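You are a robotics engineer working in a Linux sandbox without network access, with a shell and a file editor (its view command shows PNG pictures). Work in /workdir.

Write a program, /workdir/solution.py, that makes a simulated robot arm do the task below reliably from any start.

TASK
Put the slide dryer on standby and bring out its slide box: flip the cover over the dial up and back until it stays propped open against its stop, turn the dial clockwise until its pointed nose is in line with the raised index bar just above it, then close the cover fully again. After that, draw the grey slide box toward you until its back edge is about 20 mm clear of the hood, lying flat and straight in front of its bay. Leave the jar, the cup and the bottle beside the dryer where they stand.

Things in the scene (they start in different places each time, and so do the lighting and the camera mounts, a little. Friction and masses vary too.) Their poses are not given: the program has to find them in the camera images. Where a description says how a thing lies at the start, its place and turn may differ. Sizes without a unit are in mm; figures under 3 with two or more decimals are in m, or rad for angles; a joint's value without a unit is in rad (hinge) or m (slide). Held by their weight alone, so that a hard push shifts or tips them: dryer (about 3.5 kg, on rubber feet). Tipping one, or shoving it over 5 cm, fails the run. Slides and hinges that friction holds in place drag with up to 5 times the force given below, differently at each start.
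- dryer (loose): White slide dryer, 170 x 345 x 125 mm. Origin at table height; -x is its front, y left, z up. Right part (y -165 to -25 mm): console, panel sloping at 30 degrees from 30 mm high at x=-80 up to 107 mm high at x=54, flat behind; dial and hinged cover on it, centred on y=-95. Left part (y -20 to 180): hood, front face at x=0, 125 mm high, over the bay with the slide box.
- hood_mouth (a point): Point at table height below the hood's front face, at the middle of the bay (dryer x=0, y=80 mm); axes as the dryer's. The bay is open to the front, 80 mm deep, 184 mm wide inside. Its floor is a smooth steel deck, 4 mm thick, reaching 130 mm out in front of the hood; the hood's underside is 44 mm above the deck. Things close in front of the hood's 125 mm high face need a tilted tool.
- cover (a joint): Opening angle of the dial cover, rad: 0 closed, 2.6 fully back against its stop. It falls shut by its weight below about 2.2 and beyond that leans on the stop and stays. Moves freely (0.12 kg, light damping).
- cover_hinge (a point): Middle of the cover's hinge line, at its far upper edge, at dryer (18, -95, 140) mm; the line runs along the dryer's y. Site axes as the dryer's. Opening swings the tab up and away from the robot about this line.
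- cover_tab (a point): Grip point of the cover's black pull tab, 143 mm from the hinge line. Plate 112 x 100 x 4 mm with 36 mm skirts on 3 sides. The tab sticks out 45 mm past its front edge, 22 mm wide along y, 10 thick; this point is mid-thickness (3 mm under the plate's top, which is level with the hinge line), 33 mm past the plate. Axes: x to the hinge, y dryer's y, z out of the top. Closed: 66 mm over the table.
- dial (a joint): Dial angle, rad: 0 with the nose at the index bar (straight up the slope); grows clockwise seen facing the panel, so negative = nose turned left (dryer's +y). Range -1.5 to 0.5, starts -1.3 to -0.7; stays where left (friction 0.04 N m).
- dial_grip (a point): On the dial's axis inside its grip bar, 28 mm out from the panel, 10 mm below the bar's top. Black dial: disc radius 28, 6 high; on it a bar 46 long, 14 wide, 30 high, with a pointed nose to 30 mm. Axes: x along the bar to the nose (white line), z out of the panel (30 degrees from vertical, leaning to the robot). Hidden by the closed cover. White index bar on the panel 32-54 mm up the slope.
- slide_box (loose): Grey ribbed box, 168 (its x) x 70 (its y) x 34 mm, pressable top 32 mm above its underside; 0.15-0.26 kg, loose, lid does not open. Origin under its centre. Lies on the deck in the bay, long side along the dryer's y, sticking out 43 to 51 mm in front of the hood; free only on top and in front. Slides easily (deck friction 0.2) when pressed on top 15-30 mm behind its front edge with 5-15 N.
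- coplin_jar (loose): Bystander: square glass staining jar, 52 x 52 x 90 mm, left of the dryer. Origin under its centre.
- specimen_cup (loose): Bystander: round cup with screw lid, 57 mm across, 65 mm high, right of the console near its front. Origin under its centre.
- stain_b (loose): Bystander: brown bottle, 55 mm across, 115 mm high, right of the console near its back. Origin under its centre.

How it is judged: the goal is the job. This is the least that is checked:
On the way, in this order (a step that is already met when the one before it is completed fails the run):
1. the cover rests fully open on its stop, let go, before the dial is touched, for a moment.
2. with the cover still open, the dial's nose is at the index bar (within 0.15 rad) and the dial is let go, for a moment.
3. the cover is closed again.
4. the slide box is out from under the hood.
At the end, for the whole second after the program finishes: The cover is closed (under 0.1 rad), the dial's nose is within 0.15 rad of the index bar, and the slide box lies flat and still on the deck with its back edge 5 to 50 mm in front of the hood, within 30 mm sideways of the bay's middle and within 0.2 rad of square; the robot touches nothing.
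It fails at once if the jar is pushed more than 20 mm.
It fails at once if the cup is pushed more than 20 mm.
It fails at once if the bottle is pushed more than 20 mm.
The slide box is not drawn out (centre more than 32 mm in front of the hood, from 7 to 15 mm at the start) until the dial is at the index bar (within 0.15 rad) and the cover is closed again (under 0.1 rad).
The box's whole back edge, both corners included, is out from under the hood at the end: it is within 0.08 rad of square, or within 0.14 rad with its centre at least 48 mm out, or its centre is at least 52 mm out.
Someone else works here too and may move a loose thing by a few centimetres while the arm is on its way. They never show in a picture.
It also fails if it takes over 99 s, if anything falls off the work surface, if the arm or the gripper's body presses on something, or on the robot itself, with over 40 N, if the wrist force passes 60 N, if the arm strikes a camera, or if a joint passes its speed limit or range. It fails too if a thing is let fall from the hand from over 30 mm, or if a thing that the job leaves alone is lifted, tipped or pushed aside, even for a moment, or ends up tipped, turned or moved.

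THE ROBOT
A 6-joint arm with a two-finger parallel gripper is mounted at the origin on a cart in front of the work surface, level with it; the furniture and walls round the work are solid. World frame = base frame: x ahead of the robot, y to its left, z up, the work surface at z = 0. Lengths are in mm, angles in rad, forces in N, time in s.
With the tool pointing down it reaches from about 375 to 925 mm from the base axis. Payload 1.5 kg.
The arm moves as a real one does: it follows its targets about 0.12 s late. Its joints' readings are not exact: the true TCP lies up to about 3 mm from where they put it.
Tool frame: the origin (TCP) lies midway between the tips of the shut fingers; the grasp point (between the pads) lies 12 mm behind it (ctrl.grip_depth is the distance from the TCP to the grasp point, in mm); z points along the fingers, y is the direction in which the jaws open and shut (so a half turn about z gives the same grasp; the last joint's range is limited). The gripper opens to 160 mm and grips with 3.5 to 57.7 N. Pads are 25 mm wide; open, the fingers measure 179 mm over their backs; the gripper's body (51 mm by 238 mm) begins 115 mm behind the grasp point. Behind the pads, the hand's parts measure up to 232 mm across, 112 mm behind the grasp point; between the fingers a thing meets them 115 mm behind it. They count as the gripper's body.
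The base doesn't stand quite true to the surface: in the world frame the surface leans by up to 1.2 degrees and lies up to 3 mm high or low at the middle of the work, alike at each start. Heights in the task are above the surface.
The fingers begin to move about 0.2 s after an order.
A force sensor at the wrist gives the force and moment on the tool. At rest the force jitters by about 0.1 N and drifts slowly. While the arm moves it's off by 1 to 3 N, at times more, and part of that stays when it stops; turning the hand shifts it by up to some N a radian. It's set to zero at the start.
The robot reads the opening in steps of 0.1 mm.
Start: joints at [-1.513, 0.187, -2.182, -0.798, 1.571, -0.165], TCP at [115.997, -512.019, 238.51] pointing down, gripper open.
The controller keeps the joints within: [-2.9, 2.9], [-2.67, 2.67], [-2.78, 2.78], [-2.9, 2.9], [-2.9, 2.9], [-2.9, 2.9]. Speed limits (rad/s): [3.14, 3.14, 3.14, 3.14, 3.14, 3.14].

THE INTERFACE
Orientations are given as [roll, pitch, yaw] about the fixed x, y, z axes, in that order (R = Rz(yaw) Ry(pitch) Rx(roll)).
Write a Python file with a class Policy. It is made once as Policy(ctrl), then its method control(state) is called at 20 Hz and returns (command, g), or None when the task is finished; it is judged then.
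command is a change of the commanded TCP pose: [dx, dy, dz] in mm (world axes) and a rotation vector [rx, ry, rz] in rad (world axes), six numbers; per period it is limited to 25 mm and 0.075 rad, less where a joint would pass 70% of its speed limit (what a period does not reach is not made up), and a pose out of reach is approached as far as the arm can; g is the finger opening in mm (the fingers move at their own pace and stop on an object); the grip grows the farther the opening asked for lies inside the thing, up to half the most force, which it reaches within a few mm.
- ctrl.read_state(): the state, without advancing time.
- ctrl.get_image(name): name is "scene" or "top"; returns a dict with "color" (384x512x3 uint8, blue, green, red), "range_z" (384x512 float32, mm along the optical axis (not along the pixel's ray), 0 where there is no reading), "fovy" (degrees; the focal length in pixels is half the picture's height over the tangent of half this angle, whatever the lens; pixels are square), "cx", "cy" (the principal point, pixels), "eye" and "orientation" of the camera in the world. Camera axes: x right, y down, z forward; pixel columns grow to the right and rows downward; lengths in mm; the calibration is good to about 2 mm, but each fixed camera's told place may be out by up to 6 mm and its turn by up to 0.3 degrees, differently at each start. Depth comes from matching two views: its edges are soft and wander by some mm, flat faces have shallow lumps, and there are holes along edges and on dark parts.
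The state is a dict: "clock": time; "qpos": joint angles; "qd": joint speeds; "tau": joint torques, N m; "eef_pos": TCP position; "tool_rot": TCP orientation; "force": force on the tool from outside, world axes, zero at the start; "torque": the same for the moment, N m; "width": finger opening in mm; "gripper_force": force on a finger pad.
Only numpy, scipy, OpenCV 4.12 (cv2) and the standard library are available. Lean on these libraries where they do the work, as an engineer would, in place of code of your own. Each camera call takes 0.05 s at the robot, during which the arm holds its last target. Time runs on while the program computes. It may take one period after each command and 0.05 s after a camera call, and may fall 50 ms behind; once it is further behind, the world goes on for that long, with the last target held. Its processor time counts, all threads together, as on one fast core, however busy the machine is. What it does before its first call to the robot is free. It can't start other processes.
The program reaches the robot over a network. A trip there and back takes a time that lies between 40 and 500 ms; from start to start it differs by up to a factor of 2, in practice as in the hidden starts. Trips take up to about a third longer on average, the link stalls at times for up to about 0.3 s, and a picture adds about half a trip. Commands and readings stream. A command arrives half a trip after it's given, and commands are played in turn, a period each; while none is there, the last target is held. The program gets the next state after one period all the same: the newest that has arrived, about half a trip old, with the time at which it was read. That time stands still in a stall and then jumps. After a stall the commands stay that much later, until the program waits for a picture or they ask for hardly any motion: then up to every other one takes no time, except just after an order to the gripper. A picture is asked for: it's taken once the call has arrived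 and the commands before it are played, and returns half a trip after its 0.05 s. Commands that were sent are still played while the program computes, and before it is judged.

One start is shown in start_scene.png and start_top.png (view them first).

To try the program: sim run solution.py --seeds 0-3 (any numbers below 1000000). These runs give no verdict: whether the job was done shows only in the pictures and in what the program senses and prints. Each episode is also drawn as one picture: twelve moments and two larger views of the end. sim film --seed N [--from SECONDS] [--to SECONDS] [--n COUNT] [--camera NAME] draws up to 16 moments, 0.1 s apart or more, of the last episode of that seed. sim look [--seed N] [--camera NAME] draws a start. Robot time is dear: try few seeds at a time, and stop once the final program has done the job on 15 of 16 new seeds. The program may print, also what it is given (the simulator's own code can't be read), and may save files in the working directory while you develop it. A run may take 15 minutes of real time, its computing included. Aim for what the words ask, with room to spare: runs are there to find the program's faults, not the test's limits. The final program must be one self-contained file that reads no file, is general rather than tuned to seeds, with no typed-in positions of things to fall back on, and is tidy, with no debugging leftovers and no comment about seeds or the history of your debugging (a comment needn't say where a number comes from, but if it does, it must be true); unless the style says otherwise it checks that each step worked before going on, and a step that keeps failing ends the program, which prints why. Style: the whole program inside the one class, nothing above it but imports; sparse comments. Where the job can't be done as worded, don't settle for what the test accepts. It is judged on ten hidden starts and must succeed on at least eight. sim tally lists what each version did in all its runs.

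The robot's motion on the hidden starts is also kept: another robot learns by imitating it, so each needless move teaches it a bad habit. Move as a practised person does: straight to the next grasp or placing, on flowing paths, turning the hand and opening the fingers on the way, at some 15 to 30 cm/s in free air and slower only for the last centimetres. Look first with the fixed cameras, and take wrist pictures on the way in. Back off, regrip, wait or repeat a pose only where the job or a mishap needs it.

View /workdir/start_scene.png

View /workdir/start_top.png

```bash
cd /workdir; ls -la; sim --help; sim run --help; sim film --help; sim look --help; python -V; nproc; python -c "import matplotlib; print(matplotlib.__version__)"
```

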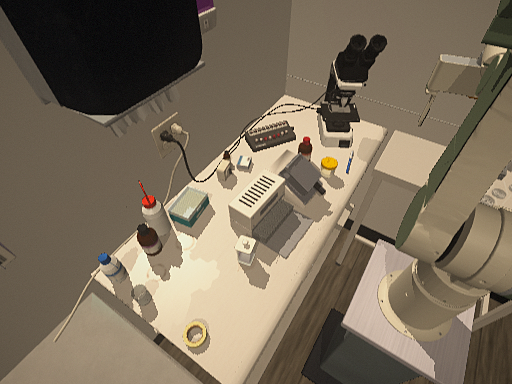

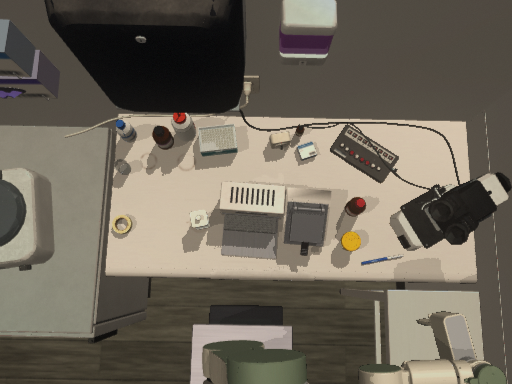

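```text
total 568
drwxr-xr-x  3 agent agent   4096 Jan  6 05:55 .
drwxr-xr-x 23 root  root    4096 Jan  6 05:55 ..
drwxr-xr-x  2 agent agent   4096 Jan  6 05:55 pics
-rw-r--r--  1 agent agent 323169 Jan  1  1970 start_scene.png
-rw-r--r--  1 agent agent 243096 Jan  1  1970 start_top.png
usage: sim [-h] {run,look,film,tally} ...

positional arguments:
  {run,look,film,tally}

options:
  -h, --help            show this help message and exit
usage: sim run [-h] [--seeds SEEDS] [--film] program

positional arguments:
  program

options:
  -h, --help     show this help message and exit
  --seeds SEEDS
  --film
usage: sim film [-h] [--seed SEED] [--from START] [--to STOP] [--n N]
                [--camera CAMERA]

options:
  -h, --help       show this help message and exit
  --seed SEED
  --from START
  --to STOP
  --n N
  --camera CAMERA
usage: sim look [-h] [--seed SEED] [--camera CAMERA]

options:
  -h, --help       show this help message and exit
  --seed SEED
  --camera CAMERA
Python 3.13.15
4
Traceback (most recent call last):
  File "<string>", line 1, in <module>
    import matplotlib; print(matplotlib.__version__)
    ^^^^^^^^^^^^^^^^^
ModuleNotFoundError: No module named 'matplotlib'
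```

```bash
cd /workdir; mkdir -p d; cat > cap.py <<'E'
import numpy as np, pickle, time, os
class Policy:
    def __init__(s, ctrl):
        s.c=ctrl
        st=ctrl.read_state(); print(st, ctrl.grip_depth, [a for a in dir(ctrl) if not a.startswith('_')])
        d={n:ctrl.get_image(n) for n in ('top','scene')}
        d['top2']=ctrl.get_image('top')
        d['st']=st
        print(ctrl.read_state()['clock'])
        for n in ('top','scene'): print({k:v for k,v in d[n].items() if k not in('color','range_z')})
        k=len(os.listdir('/workdir/d'))
        pickle.dump(d,open('/workdir/d/s%d.pkl'%k,'wb'))
    def control(s,st): return None
E
sim run cap.py --seeds 0-5; ls d pics; sim look --seed 0; sim look --seed 0 --camera foo
```

```text
seed 0: ran (1.92 s)
  peaks (forces smoothed over 0.04 s; joint_speed as a share of its limit): {'wrist_N': 0.13, 'joint_speed': 0.0}
  printed:
    {'clock': 0.0, 'qpos': array([-1.51323682,  0.18706387, -2.18981099, -0.79189026,  1.57077834,
           -0.16520383]), 'qd': array([ 7.01132847e-05,  6.68835380e-05, -1.76775542e-03, -3.31428226e-04,
           -7.33210163e-04,  4.05936455e-04]), 'tau': array([ 1.71979041e-02, -3.38800222e+01,  1.99828343e+01, -5.02773441e+00,
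            8.83737598e-03,  1.50366661e-03]), 'eef_pos': array([ 115.63282373, -506.12588976,  233.6593562 ]), 'tool_rot': array([-3.13927693,  0.01399805, -1.34801665]), 'force': array([0., 0., 0.]), 'torque': array([-7.85358480e-05, -1.10502447e-03,  6.68440795e-04]), 'gripper_force': 0.0, 'width': 160.00799999999998} 11.5 ['MotionError', 'get_image', 'grip_depth', 'read_state']
    0.5833
    {'fovy': 46.87311029221694, 'cx': 258.3978386483931, 'cy': 194.36349013565066, 'eye': array([ 342.17888933,  -41.30690257, 1472.81097595]), 'orientation': array([-2.99147465,  0.01480653, -1.56826191])}
    {'fovy': 67.75795126410073, 'cx': 254.4999340883433, 'cy': 191.97729920513086, 'eye': array([227.52235689, 440.87772833, 818.28073383]), 'orientation': array([-2.46931162,  0.01385173, -2.62774498])}
seed 1: ran (1.97 s)
  peaks (forces smoothed over 0.04 s; joint_speed as a share of its limit): {'wrist_N': 0.13, 'joint_speed': 0.0}
  printed:
    {'clock': 0.0, 'qpos': array([-1.5132345 ,  0.187066  , -2.18981423, -0.79189256,  1.57077899,
           -0.16519769]), 'qd': array([-6.07987254e-04,  5.44897125e-04, -1.62312826e-03,  3.58729648e-05,
            1.15373197e-03,  1.26154361e-03]), 'tau': array([ 1.80313342e-02, -3.38850619e+01,  1.99847364e+01, -5.02716365e+00,
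            1.30843499e-02,  3.54534224e-03]), 'eef_pos': array([ 115.63410457, -506.12435184,  233.65733338]), 'tool_rot': array([-3.13927587,  0.01400097, -1.34802046]), 'force': array([0., 0., 0.]), 'torque': array([0.01280786, 0.00853808, 0.00482614]), 'gripper_force': 0.0, 'width': 160.00799999999998} 11.5 ['MotionError', 'get_image', 'grip_depth', 'read_state']
    0.6083
    {'fovy': 46.87311029221694, 'cx': 258.3978386483931, 'cy': 194.36349013565066, 'eye': array([ 341.89866844,  -51.9202601 , 1468.15039241]), 'orientation': array([-3.01511021,  0.01316314, -1.58999744])}
    {'fovy': 67.75795126410073, 'cx': 254.4999340883433, 'cy': 191.97729920513086, 'eye': array([243.72709607, 459.21654469, 821.06019411]), 'orientation': array([-2.47085951,  0.00310315, -2.56144513])}
seed 2: ran (1.72 s)
  peaks (forces smoothed over 0.04 s; joint_speed as a share of its limit): {'wrist_N': 0.13, 'joint_speed': 0.0}
  printed:
    {'clock': 0.0, 'qpos': array([-1.51323138,  0.18706608, -2.18981274, -0.79189047,  1.57077647,
           -0.16519583]), 'qd': array([-7.30270178e-04, -6.73333368e-05, -1.62196140e-04,  4.30483016e-04,
            6.78591481e-04, -3.15095745e-04]), 'tau': array([ 1.72117108e-02, -3.38884497e+01,  1.99826841e+01, -5.02781103e+00,
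            9.18610952e-03, -2.80209746e-03]), 'eef_pos': array([ 115.63500167, -506.12421455,  233.6575159 ]), 'tool_rot': array([-3.13927827,  0.01400206, -1.3480192 ]), 'force': array([0., 0., 0.]), 'torque': array([-0.00019662,  0.0018607 ,  0.00140314]), 'gripper_force': 0.0, 'width': 160.00799999999998} 11.5 ['MotionError', 'get_image', 'grip_depth', 'read_state']
    0.3917
    {'fovy': 46.87311029221694, 'cx': 258.3978386483931, 'cy': 194.36349013565066, 'eye': array([ 328.5272499 ,  -59.93280997, 1497.05542532]), 'orientation': array([-2.99610264,  0.02393041, -1.60011649])}
    {'fovy': 67.75795126410073, 'cx': 254.4999340883433, 'cy': 191.97729920513086, 'eye': array([222.963798  , 440.43218456, 826.92354171]), 'orientation': array([-2.47317792e+00, -1.84640246e-03, -2.57869779e+00])}
seed 3: ran (1.87 s)
  peaks (forces smoothed over 0.04 s; joint_speed as a share of its limit): {'wrist_N': 0.13, 'joint_speed': 0.0}
  printed:
    {'clock': 0.0, 'qpos': array([-1.51323363,  0.18706566, -2.18981505, -0.79189074,  1.57078212,
           -0.16519892]), 'qd': array([-8.91758295e-04,  8.61981189e-04, -6.78454899e-04,  6.25679381e-04,
           -1.09292970e-04, -8.48189841e-05]), 'tau': array([ 1.39950100e-02, -3.38941415e+01,  1.99818182e+01, -5.02349924e+00,
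            1.09997140e-02, -5.84798697e-04]), 'eef_pos': array([ 115.63535138, -506.12330253,  233.65677838]), 'tool_rot': array([-3.13927239,  0.01400274, -1.34801836]), 'force': array([0., 0., 0.]), 'torque': array([-0.01008292,  0.00157926,  0.00768646]), 'gripper_force': 0.0, 'width': 160.00799999999998} 11.5 ['MotionError', 'get_image', 'grip_depth', 'read_state']
    0.525
    {'fovy': 46.87311029221694, 'cx': 258.3978386483931, 'cy': 194.36349013565066, 'eye': array([ 343.713601  ,  -60.27142175, 1491.77797498]), 'orientation': array([-3.00824601,  0.02096414, -1.58333916])}
    {'fovy': 67.75795126410073, 'cx': 254.4999340883433, 'cy': 191.97729920513086, 'eye': array([232.56990951, 452.03562412, 831.26590028]), 'orientation': array([-2.47584349, -0.01534578, -2.55761761])}
seed 4: ran (1.94 s)
  peaks (forces smoothed over 0.04 s; joint_speed as a share of its limit): {'wrist_N': 0.13, 'joint_speed': 0.0}
  printed:
    {'clock': 0.0, 'qpos': array([-1.51323395,  0.18706609, -2.18981339, -0.79188888,  1.57077948,
           -0.16519907]), 'qd': array([-0.00052741,  0.00060424, -0.00106468, -0.00036102, -0.00036817,
            0.00063919]), 'tau': array([ 1.65414560e-02, -3.38914317e+01,  1.99818010e+01, -5.02628693e+00,
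            5.74901242e-03, -2.13678112e-03]), 'eef_pos': array([ 115.63447938, -506.1236805 ,  233.65689938]), 'tool_rot': array([-3.13927489,  0.01400379, -1.34801853]), 'force': array([0., 0., 0.]), 'torque': array([ 0.00178863, -0.00334533,  0.01565453]), 'gripper_force': 0.0, 'width': 160.00799999999998} 11.5 ['MotionError', 'get_image', 'grip_depth', 'read_state']
    0.5833
    {'fovy': 46.87311029221694, 'cx': 258.3978386483931, 'cy': 194.36349013565066, 'eye': array([ 344.04638623,  -53.65558251, 1464.69154896]), 'orientation': array([-2.99024241,  0.01316765, -1.60347871])}
    {'fovy': 67.75795126410073, 'cx': 254.4999340883433, 'cy': 191.97729920513086, 'eye': array([239.20027303, 462.65070072, 842.83378984]), 'orientation': array([-2.47426486, -0.0073147 , -2.58226941])}
seed 5: ran (2.05 s)
  peaks (forces smoothed over 0.04 s; joint_speed as a share of its limit): {'wrist_N': 0.13, 'joint_speed': 0.0}
  printed:
    {'clock': 0.0, 'qpos': array([-1.51323345,  0.18706364, -2.18981399, -0.79189427,  1.57077992,
           -0.16520199]), 'qd': array([-0.00015378,  0.00140693, -0.00126383, -0.00079853,  0.00038664,
            0.00039052]), 'tau': array([ 1.69216122e-02, -3.38984756e+01,  1.99779515e+01, -5.02451552e+00,
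            4.71749472e-03,  1.75563858e-03]), 'eef_pos': array([ 115.63493688, -506.12506088,  233.65898917]), 'tool_rot': array([-3.13927561,  0.01399656, -1.34801513]), 'force': array([0., 0., 0.]), 'torque': array([-0.01506578, -0.0052988 , -0.00128532]), 'gripper_force': 0.0, 'width': 160.00799999999998} 11.5 ['MotionError', 'get_image', 'grip_depth', 'read_state']
    0.7
    {'fovy': 46.87311029221694, 'cx': 258.3978386483931, 'cy': 194.36349013565066, 'eye': array([ 318.8379396,  -53.9806167, 1495.0121031]), 'orientation': array([-2.98476424,  0.0159383 , -1.5905717 ])}
    {'fovy': 67.75795126410073, 'cx': 254.4999340883433, 'cy': 191.97729920513086, 'eye': array([234.44310905, 468.51287968, 819.92941719]), 'orientation': array([-2.43685342,  0.00657412, -2.56303609])}
6 run
d:
s0.pkl
s1.pkl
s2.pkl
s3.pkl
s4.pkl
s5.pkl

pics:
picture: /workdir/pics/look_1.png
refused: cameras: scene, top
```

```bash
cd /workdir; cat > viz.py <<'E'
import numpy as np, pickle, cv2
from scipy.spatial.transform import Rotation as Ro
def cloud(im):
    z=im['range_z']; f=192/np.tan(np.radians(im['fovy'])/2)
    v,u=np.mgrid[:384,:512]
    P=np.stack([(u-im['cx'])/f*z,(v-im['cy'])/f*z,z],-1)
    return P@Ro.from_euler('xyz',im['orientation']).as_matrix().T+im['eye'], z>0
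if __name__=='__main__':
  rows=[]
  for k in (0,1,2):
    d=pickle.load(open(f'd/s{k}.pkl','rb')); row=[]
    for n,(x,y) in (('top',(175,160)),('scene',(195,125))):
        P,ok=cloud(d[n])
        h=cv2.applyColorMap(np.clip((P[...,2]+20)*1.5,0,255).astype('u1'),cv2.COLORMAP_TURBO); h[~ok]=0
        row.append(np.vstack([cv2.resize(a[y:y+140,x:x+200],None,fx=4,fy=4,interpolation=cv2.INTER_NEAREST) for a in (d[n]['color'],h)]))
    cv2.imwrite(f'pics/v{k}.png',np.hstack(row))
E
python viz.py
```

View /workdir/pics/v0.png

View /workdir/pics/v1.png

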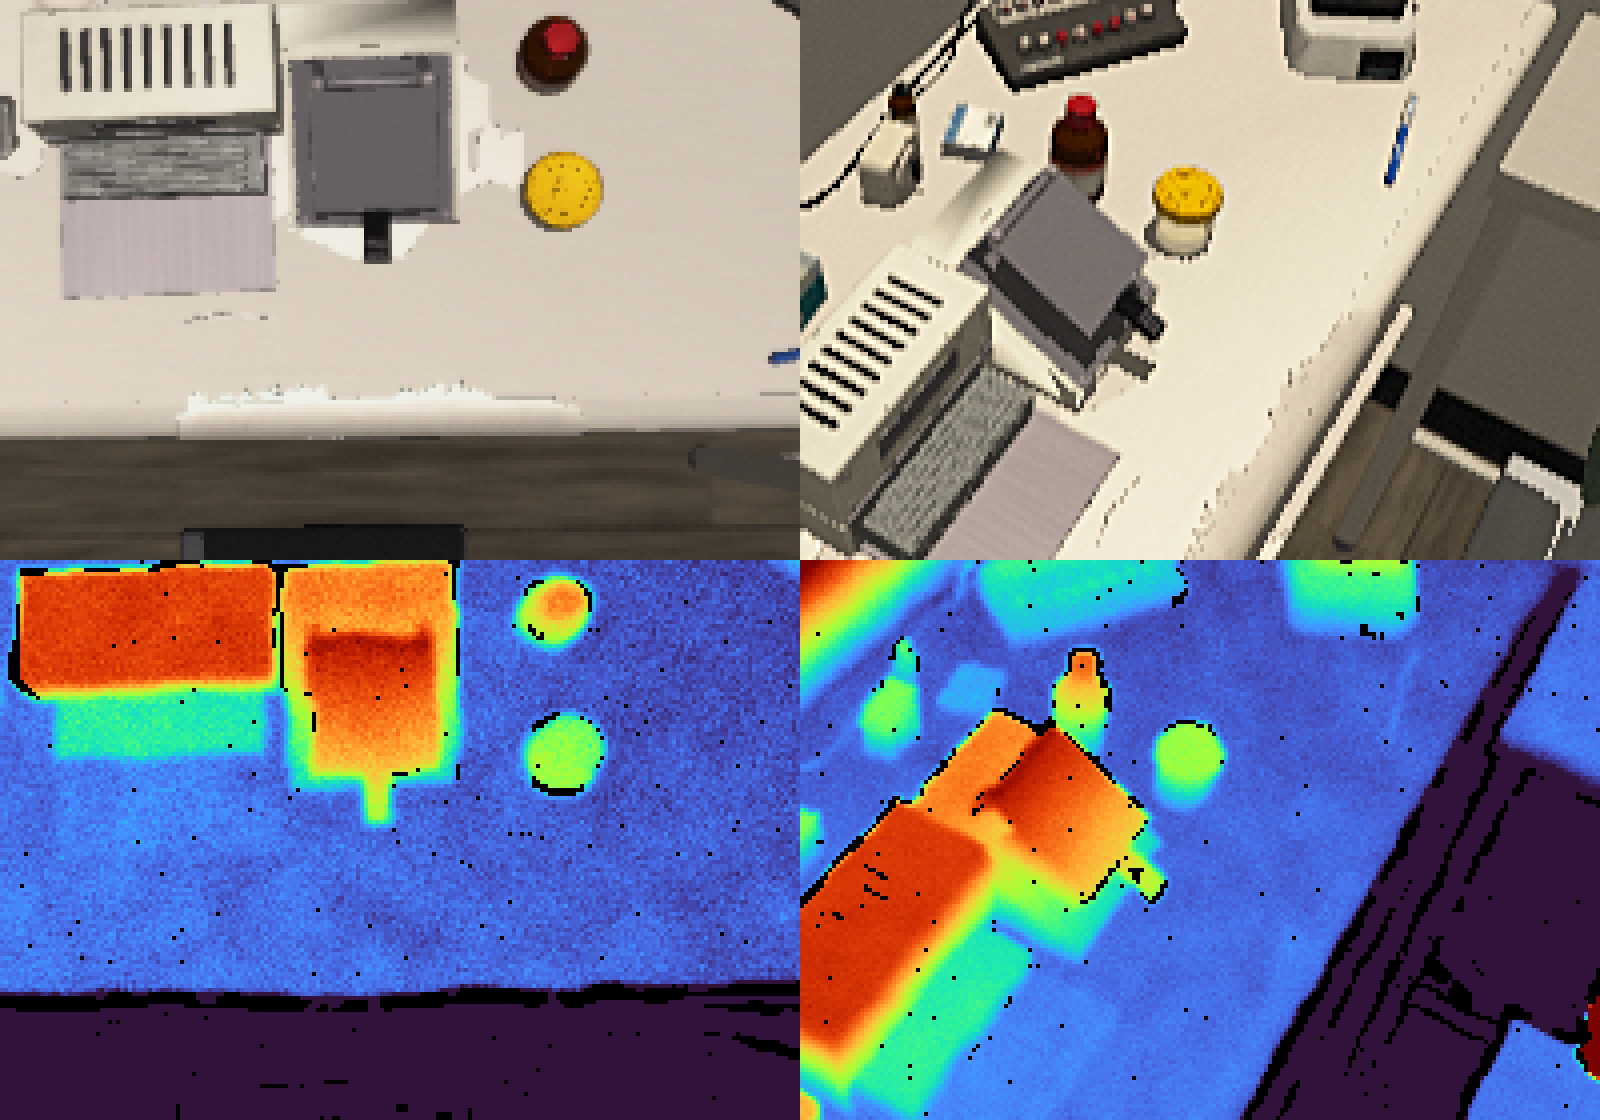

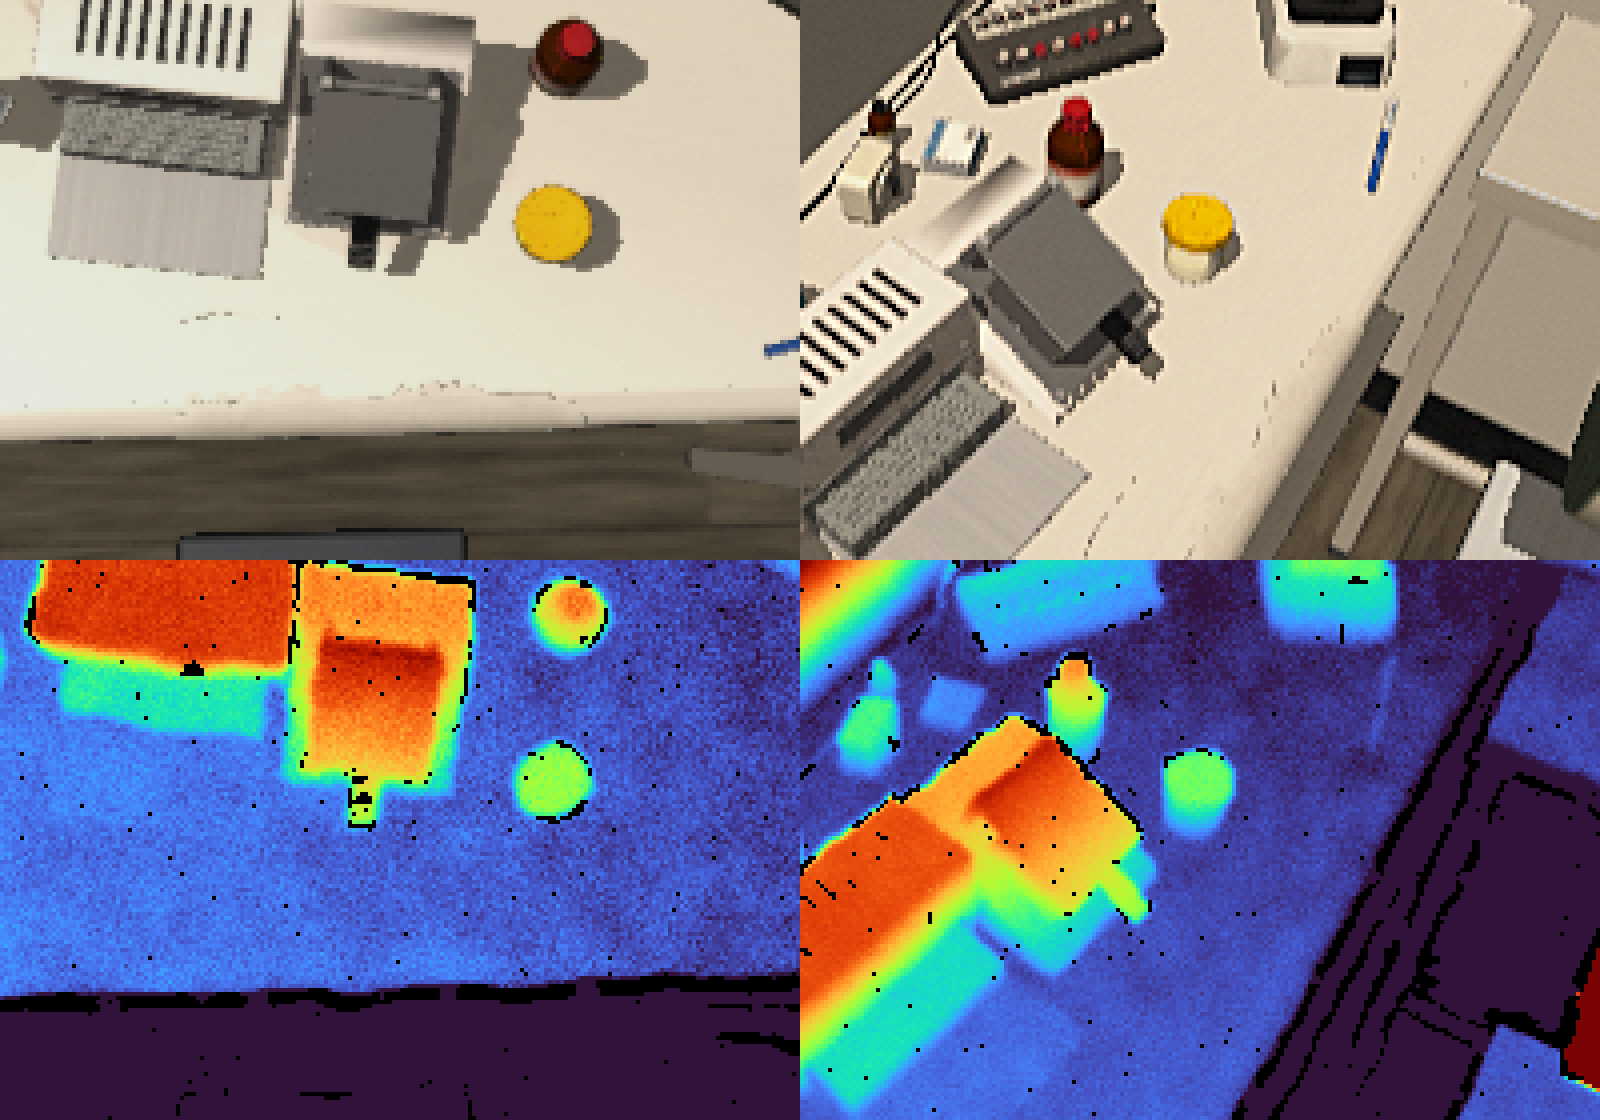

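```bash
cd /workdir; cat > a1.py <<'E'
from viz import *
from scipy.optimize import least_squares
def plane(P,ok):
    Q=P[ok&(abs(P[...,2])<25)&(P[...,0]>430)&(P[...,0]<850)&(abs(P[...,1]+50)<400)]
    A=np.c_[Q[:,0]-600,Q[:,1]+50,np.ones(len(Q))]; m=np.ones(len(Q),bool)
    for t in (10,6,4,4):
        c=np.linalg.lstsq(A[m],Q[m,2],rcond=None)[0]; m=abs(A@c-Q[:,2])<t
    return c,(A@c-Q[:,2])[m].std()
for k in range(6):
    d=pickle.load(open(f'd/s{k}.pkl','rb'))
    for n in ('top','top2','scene'):
        P,ok=cloud(d[n]); c,s=plane(P,ok)
        h=P[...,2]-(c[0]*(P[...,0]-600)+c[1]*(P[...,1]+50)+c[2])
        m=(ok&(abs(h-125)<6)&(P[...,0]>450)&(P[...,0]<800)&(abs(P[...,1]-30)<170)).astype('u1')
        m=cv2.morphologyEx(m,cv2.MORPH_CLOSE,np.ones((2,2)))
        m=cv2.morphologyEx(m,cv2.MORPH_OPEN,np.ones((5,5)))
        N,L,S,_=cv2.connectedComponentsWithStats(m); i=1+S[1:,4].argmax()
        Q=P[(L==i)&ok&(abs(h-125)<6)]
        print(k,n,np.degrees(c[:2]).round(2),c[2].round(1),s.round(1),np.round(np.hstack(cv2.minAreaRect(Q[:,:2].astype('f4'))),1),np.median(h[L==i]).round(1))
E
python a1.py
```

```text
0 top [-0.73  0.68] -1.5 2.2 [586.  106.4  80.1 182.    2.1] 124.3
0 top2 [-0.78  0.76] -1.4 2.2 [584.7 108.1  83.3 177.4   0.9] 124.0
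0 scene [-0.65  0.79] 1.0 1.8 [588.7 112.4  83.1 179.8   2.9] 124.3
1 top [-0.62  1.17] -1.5 2.2 [612.   97.3 191.1  85.3  81.1] 124.5
1 top2 [-0.59  1.18] -1.5 2.1 [612.   97.2 187.3  84.3  81.2] 124.5
1 scene [-0.64  1.2 ] -7.0 1.9 [605.6 105.2 196.8  83.5  80.3] 124.4
2 top [-0.57  1.2 ] -7.0 2.2 [594.3 105.   84.3 185.9   8. ] 124.4
2 top2 [-0.61  1.2 ] -7.0 2.2 [595.2 107.9  85.  188.    8.7] 124.6
2 scene [-0.76  1.11] -2.6 1.8 [599.6 105.3  81.9 195.9   8.6] 124.4
3 top [-0.79  0.99] 0.5 2.1 [594.   41.1 187.6  83.   80.5] 124.3
3 top2 [-0.79  0.93] 0.7 2.2 [595.6  41.6 185.8  82.1  78.9] 124.4
3 scene [-1.    1.14] -1.5 1.8 [584.8  43.3 198.   84.3  80.2] 124.2
4 top [-0.7   1.05] -9.8 2.2 [565.4 122.4 149.3  78.8  88.2] 124.2
4 top2 [-0.74  0.97] -9.6 2.2 [566.  121.6 149.1  81.9  89.2] 124.4
4 scene [-1.    0.96] 1.3 1.8 [568.6 124.  155.1  82.2  89.9] 124.6
5 top [-0.65  1.01] -1.4 2.2 [636.5 105.3 181.6  82.1  87.5] 124.5
5 top2 [-0.69  0.97] -1.6 2.2 [638.  105.2 182.2  84.8  88.2] 124.8
5 scene [-0.73  0.86] -2.0 1.8 [643.9 106.9 190.9  83.   86.4] 125.0
```

```bash
cd /workdir; cat > a2.py <<'E'
from viz import *
import time
from scipy.optimize import least_squares
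def level(P,ok):
    Q=P[ok&(abs(P[...,2])<25)&(P[...,0]>430)&(P[...,0]<850)&(abs(P[...,1]+50)<400)]
    A=np.c_[Q[:,0],Q[:,1],np.ones(len(Q))]; m=np.ones(len(Q),bool)
    for t in (10,6,4,4):
        c=np.linalg.lstsq(A[m],Q[m,2],rcond=None)[0]; m=abs(A@c-Q[:,2])<t
    R=Ro.from_rotvec([c[1],-c[0],0]).as_matrix()
    return R,np.array([0,0,c[2]])
def box(p,lo,hi):
    lo=np.array(lo);hi=np.array(hi)
    q=np.maximum(lo-p,p-hi)
    return np.linalg.norm(np.maximum(q,0),axis=1)+np.minimum(q.max(1),0)
c30,s30=np.cos(np.pi/6),.5
def sdf(p):
    r=p-[18,-95,140]
    q=np.c_[r[:,0]*c30+r[:,2]*s30,r[:,1],-r[:,0]*s30+r[:,2]*c30]
    return np.min([box(p,[0,-20,-50],[90,180,125]),np.maximum(box(p,[-80,-165,-50],[90,-25,107]),q[:,2]+46.3),box(q,[-110,-56,-50],[0,56,0]),box(q,[-155,-11,-8],[-110,11,2]),box(p,[-47,-4,-50],[20,164,37])],0)
def loc(Q,x):
    return (Q-[x[0],x[1],x[3]])@Ro.from_rotvec([0,0,x[2]]).as_matrix()
if __name__=='__main__':
  acc={'top':[],'scene':[]}
  for k,(x,y,a) in enumerate([(586,106,2),(612,97,-9),(595,105,8),(594,41,-10),(566,122,-1),(637,105,-2)]):
    d=pickle.load(open(f'd/s{k}.pkl','rb'))
    for n in ('top','top2','scene'):
        P,ok=cloud(d[n]); R,o=level(P,ok); Q=(P[ok]-o)@R; C=d[n]['color'][ok]
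        x0=np.array([x-45,y-80,np.radians(a),0])
        for it in range(2):
            l=loc(Q,x0); m=(l[:,2]>15)&(abs(sdf(l))<(25,10)[it])
            x0=least_squares(lambda x:sdf(loc(Q[m],x)),x0,loss='soft_l1',f_scale=2,x_scale=[1,1,.01,1]).x
        print(k,n,x0.round(3),m.sum())
        l=loc(Q,x0); m=(abs(l[:,0])<170)&(abs(l[:,1])<230)
        acc[n[:3] if n!='scene' else n].append(np.c_[l[m],C[m]])
  ims=[]
  for n in acc:
    A=np.vstack(acc[n]); 
    def draw(A,i,j,W,H,oi,oj):
        im=np.zeros((H,W,3),'u1')+np.array([80,30,0],'u1'); u=((A[:,i]+oi)*2).astype(int); v=H-1-((A[:,j]+oj)*2).astype(int); m=(u>=0)&(u<W)&(v>=0)&(v<H)
        im[::40]=(0,90,0); im[:,::40]=(0,90,0)
        im[v[m],u[m]]=np.clip(A[m,3:]+50,0,255); return im
    ims.append(np.vstack([draw(A[A[:,2]>12],1,0,800,520,200,160),draw(A[abs(A[:,1]+95)<45],0,2,800,360,200,20),draw(A[abs(A[:,1]-80)<70],0,2,800,360,200,20)]))
  cv2.imwrite('pics/m.png',np.hstack(ims))
E
python a2.py
```

View /workdir/pics/m.png

```text
0 top [5.4582e+02 3.3836e+01 3.0000e-02 7.1300e-01] 5303
0 top2 [5.45518e+02 3.43320e+01 3.10000e-02 4.81000e-01] 5300
0 scene [ 5.49902e+02  3.81620e+01  3.80000e-02 -1.67000e-01] 5556
1 top [ 5.60057e+02  2.99810e+01 -1.48000e-01 -4.35000e-01] 5090
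1 top2 [ 5.60192e+02  3.07680e+01 -1.49000e-01 -4.01000e-01] 5132
1 scene [ 5.55459e+02  3.20710e+01 -1.37000e-01 -4.09000e-01] 5563
2 top [ 5.64691e+02  2.44570e+01  1.58000e-01 -3.54000e-01] 5366
2 top2 [5.64863e+02 2.52340e+01 1.58000e-01 8.00000e-03] 5417
2 scene [ 5.72175e+02  1.91810e+01  1.58000e-01 -2.40000e-01] 5230
3 top [ 5.3961e+02 -2.7445e+01 -1.7400e-01 -9.1200e-01] 5226
3 top2 [ 5.40615e+02 -2.68270e+01 -1.71000e-01 -7.39000e-01] 5261
3 scene [ 5.3138e+02 -2.8491e+01 -1.6300e-01 -3.4900e-01] 5320
4 top [ 5.23727e+02  6.81030e+01 -9.00000e-03 -4.43000e-01] 5269
4 top2 [ 5.23393e+02  6.80520e+01 -3.00000e-03 -7.54000e-01] 5292
4 scene [ 5.26888e+02  6.52750e+01  3.00000e-03 -2.09000e-01] 5650
5 top [ 5.89146e+02  3.73020e+01 -7.20000e-02 -8.43000e-01] 5194
5 top2 [ 5.89242e+02  3.74480e+01 -6.40000e-02 -4.07000e-01] 5187
5 scene [ 5.96777e+02  3.50940e+01 -6.40000e-02  3.22000e-01] 5470
```

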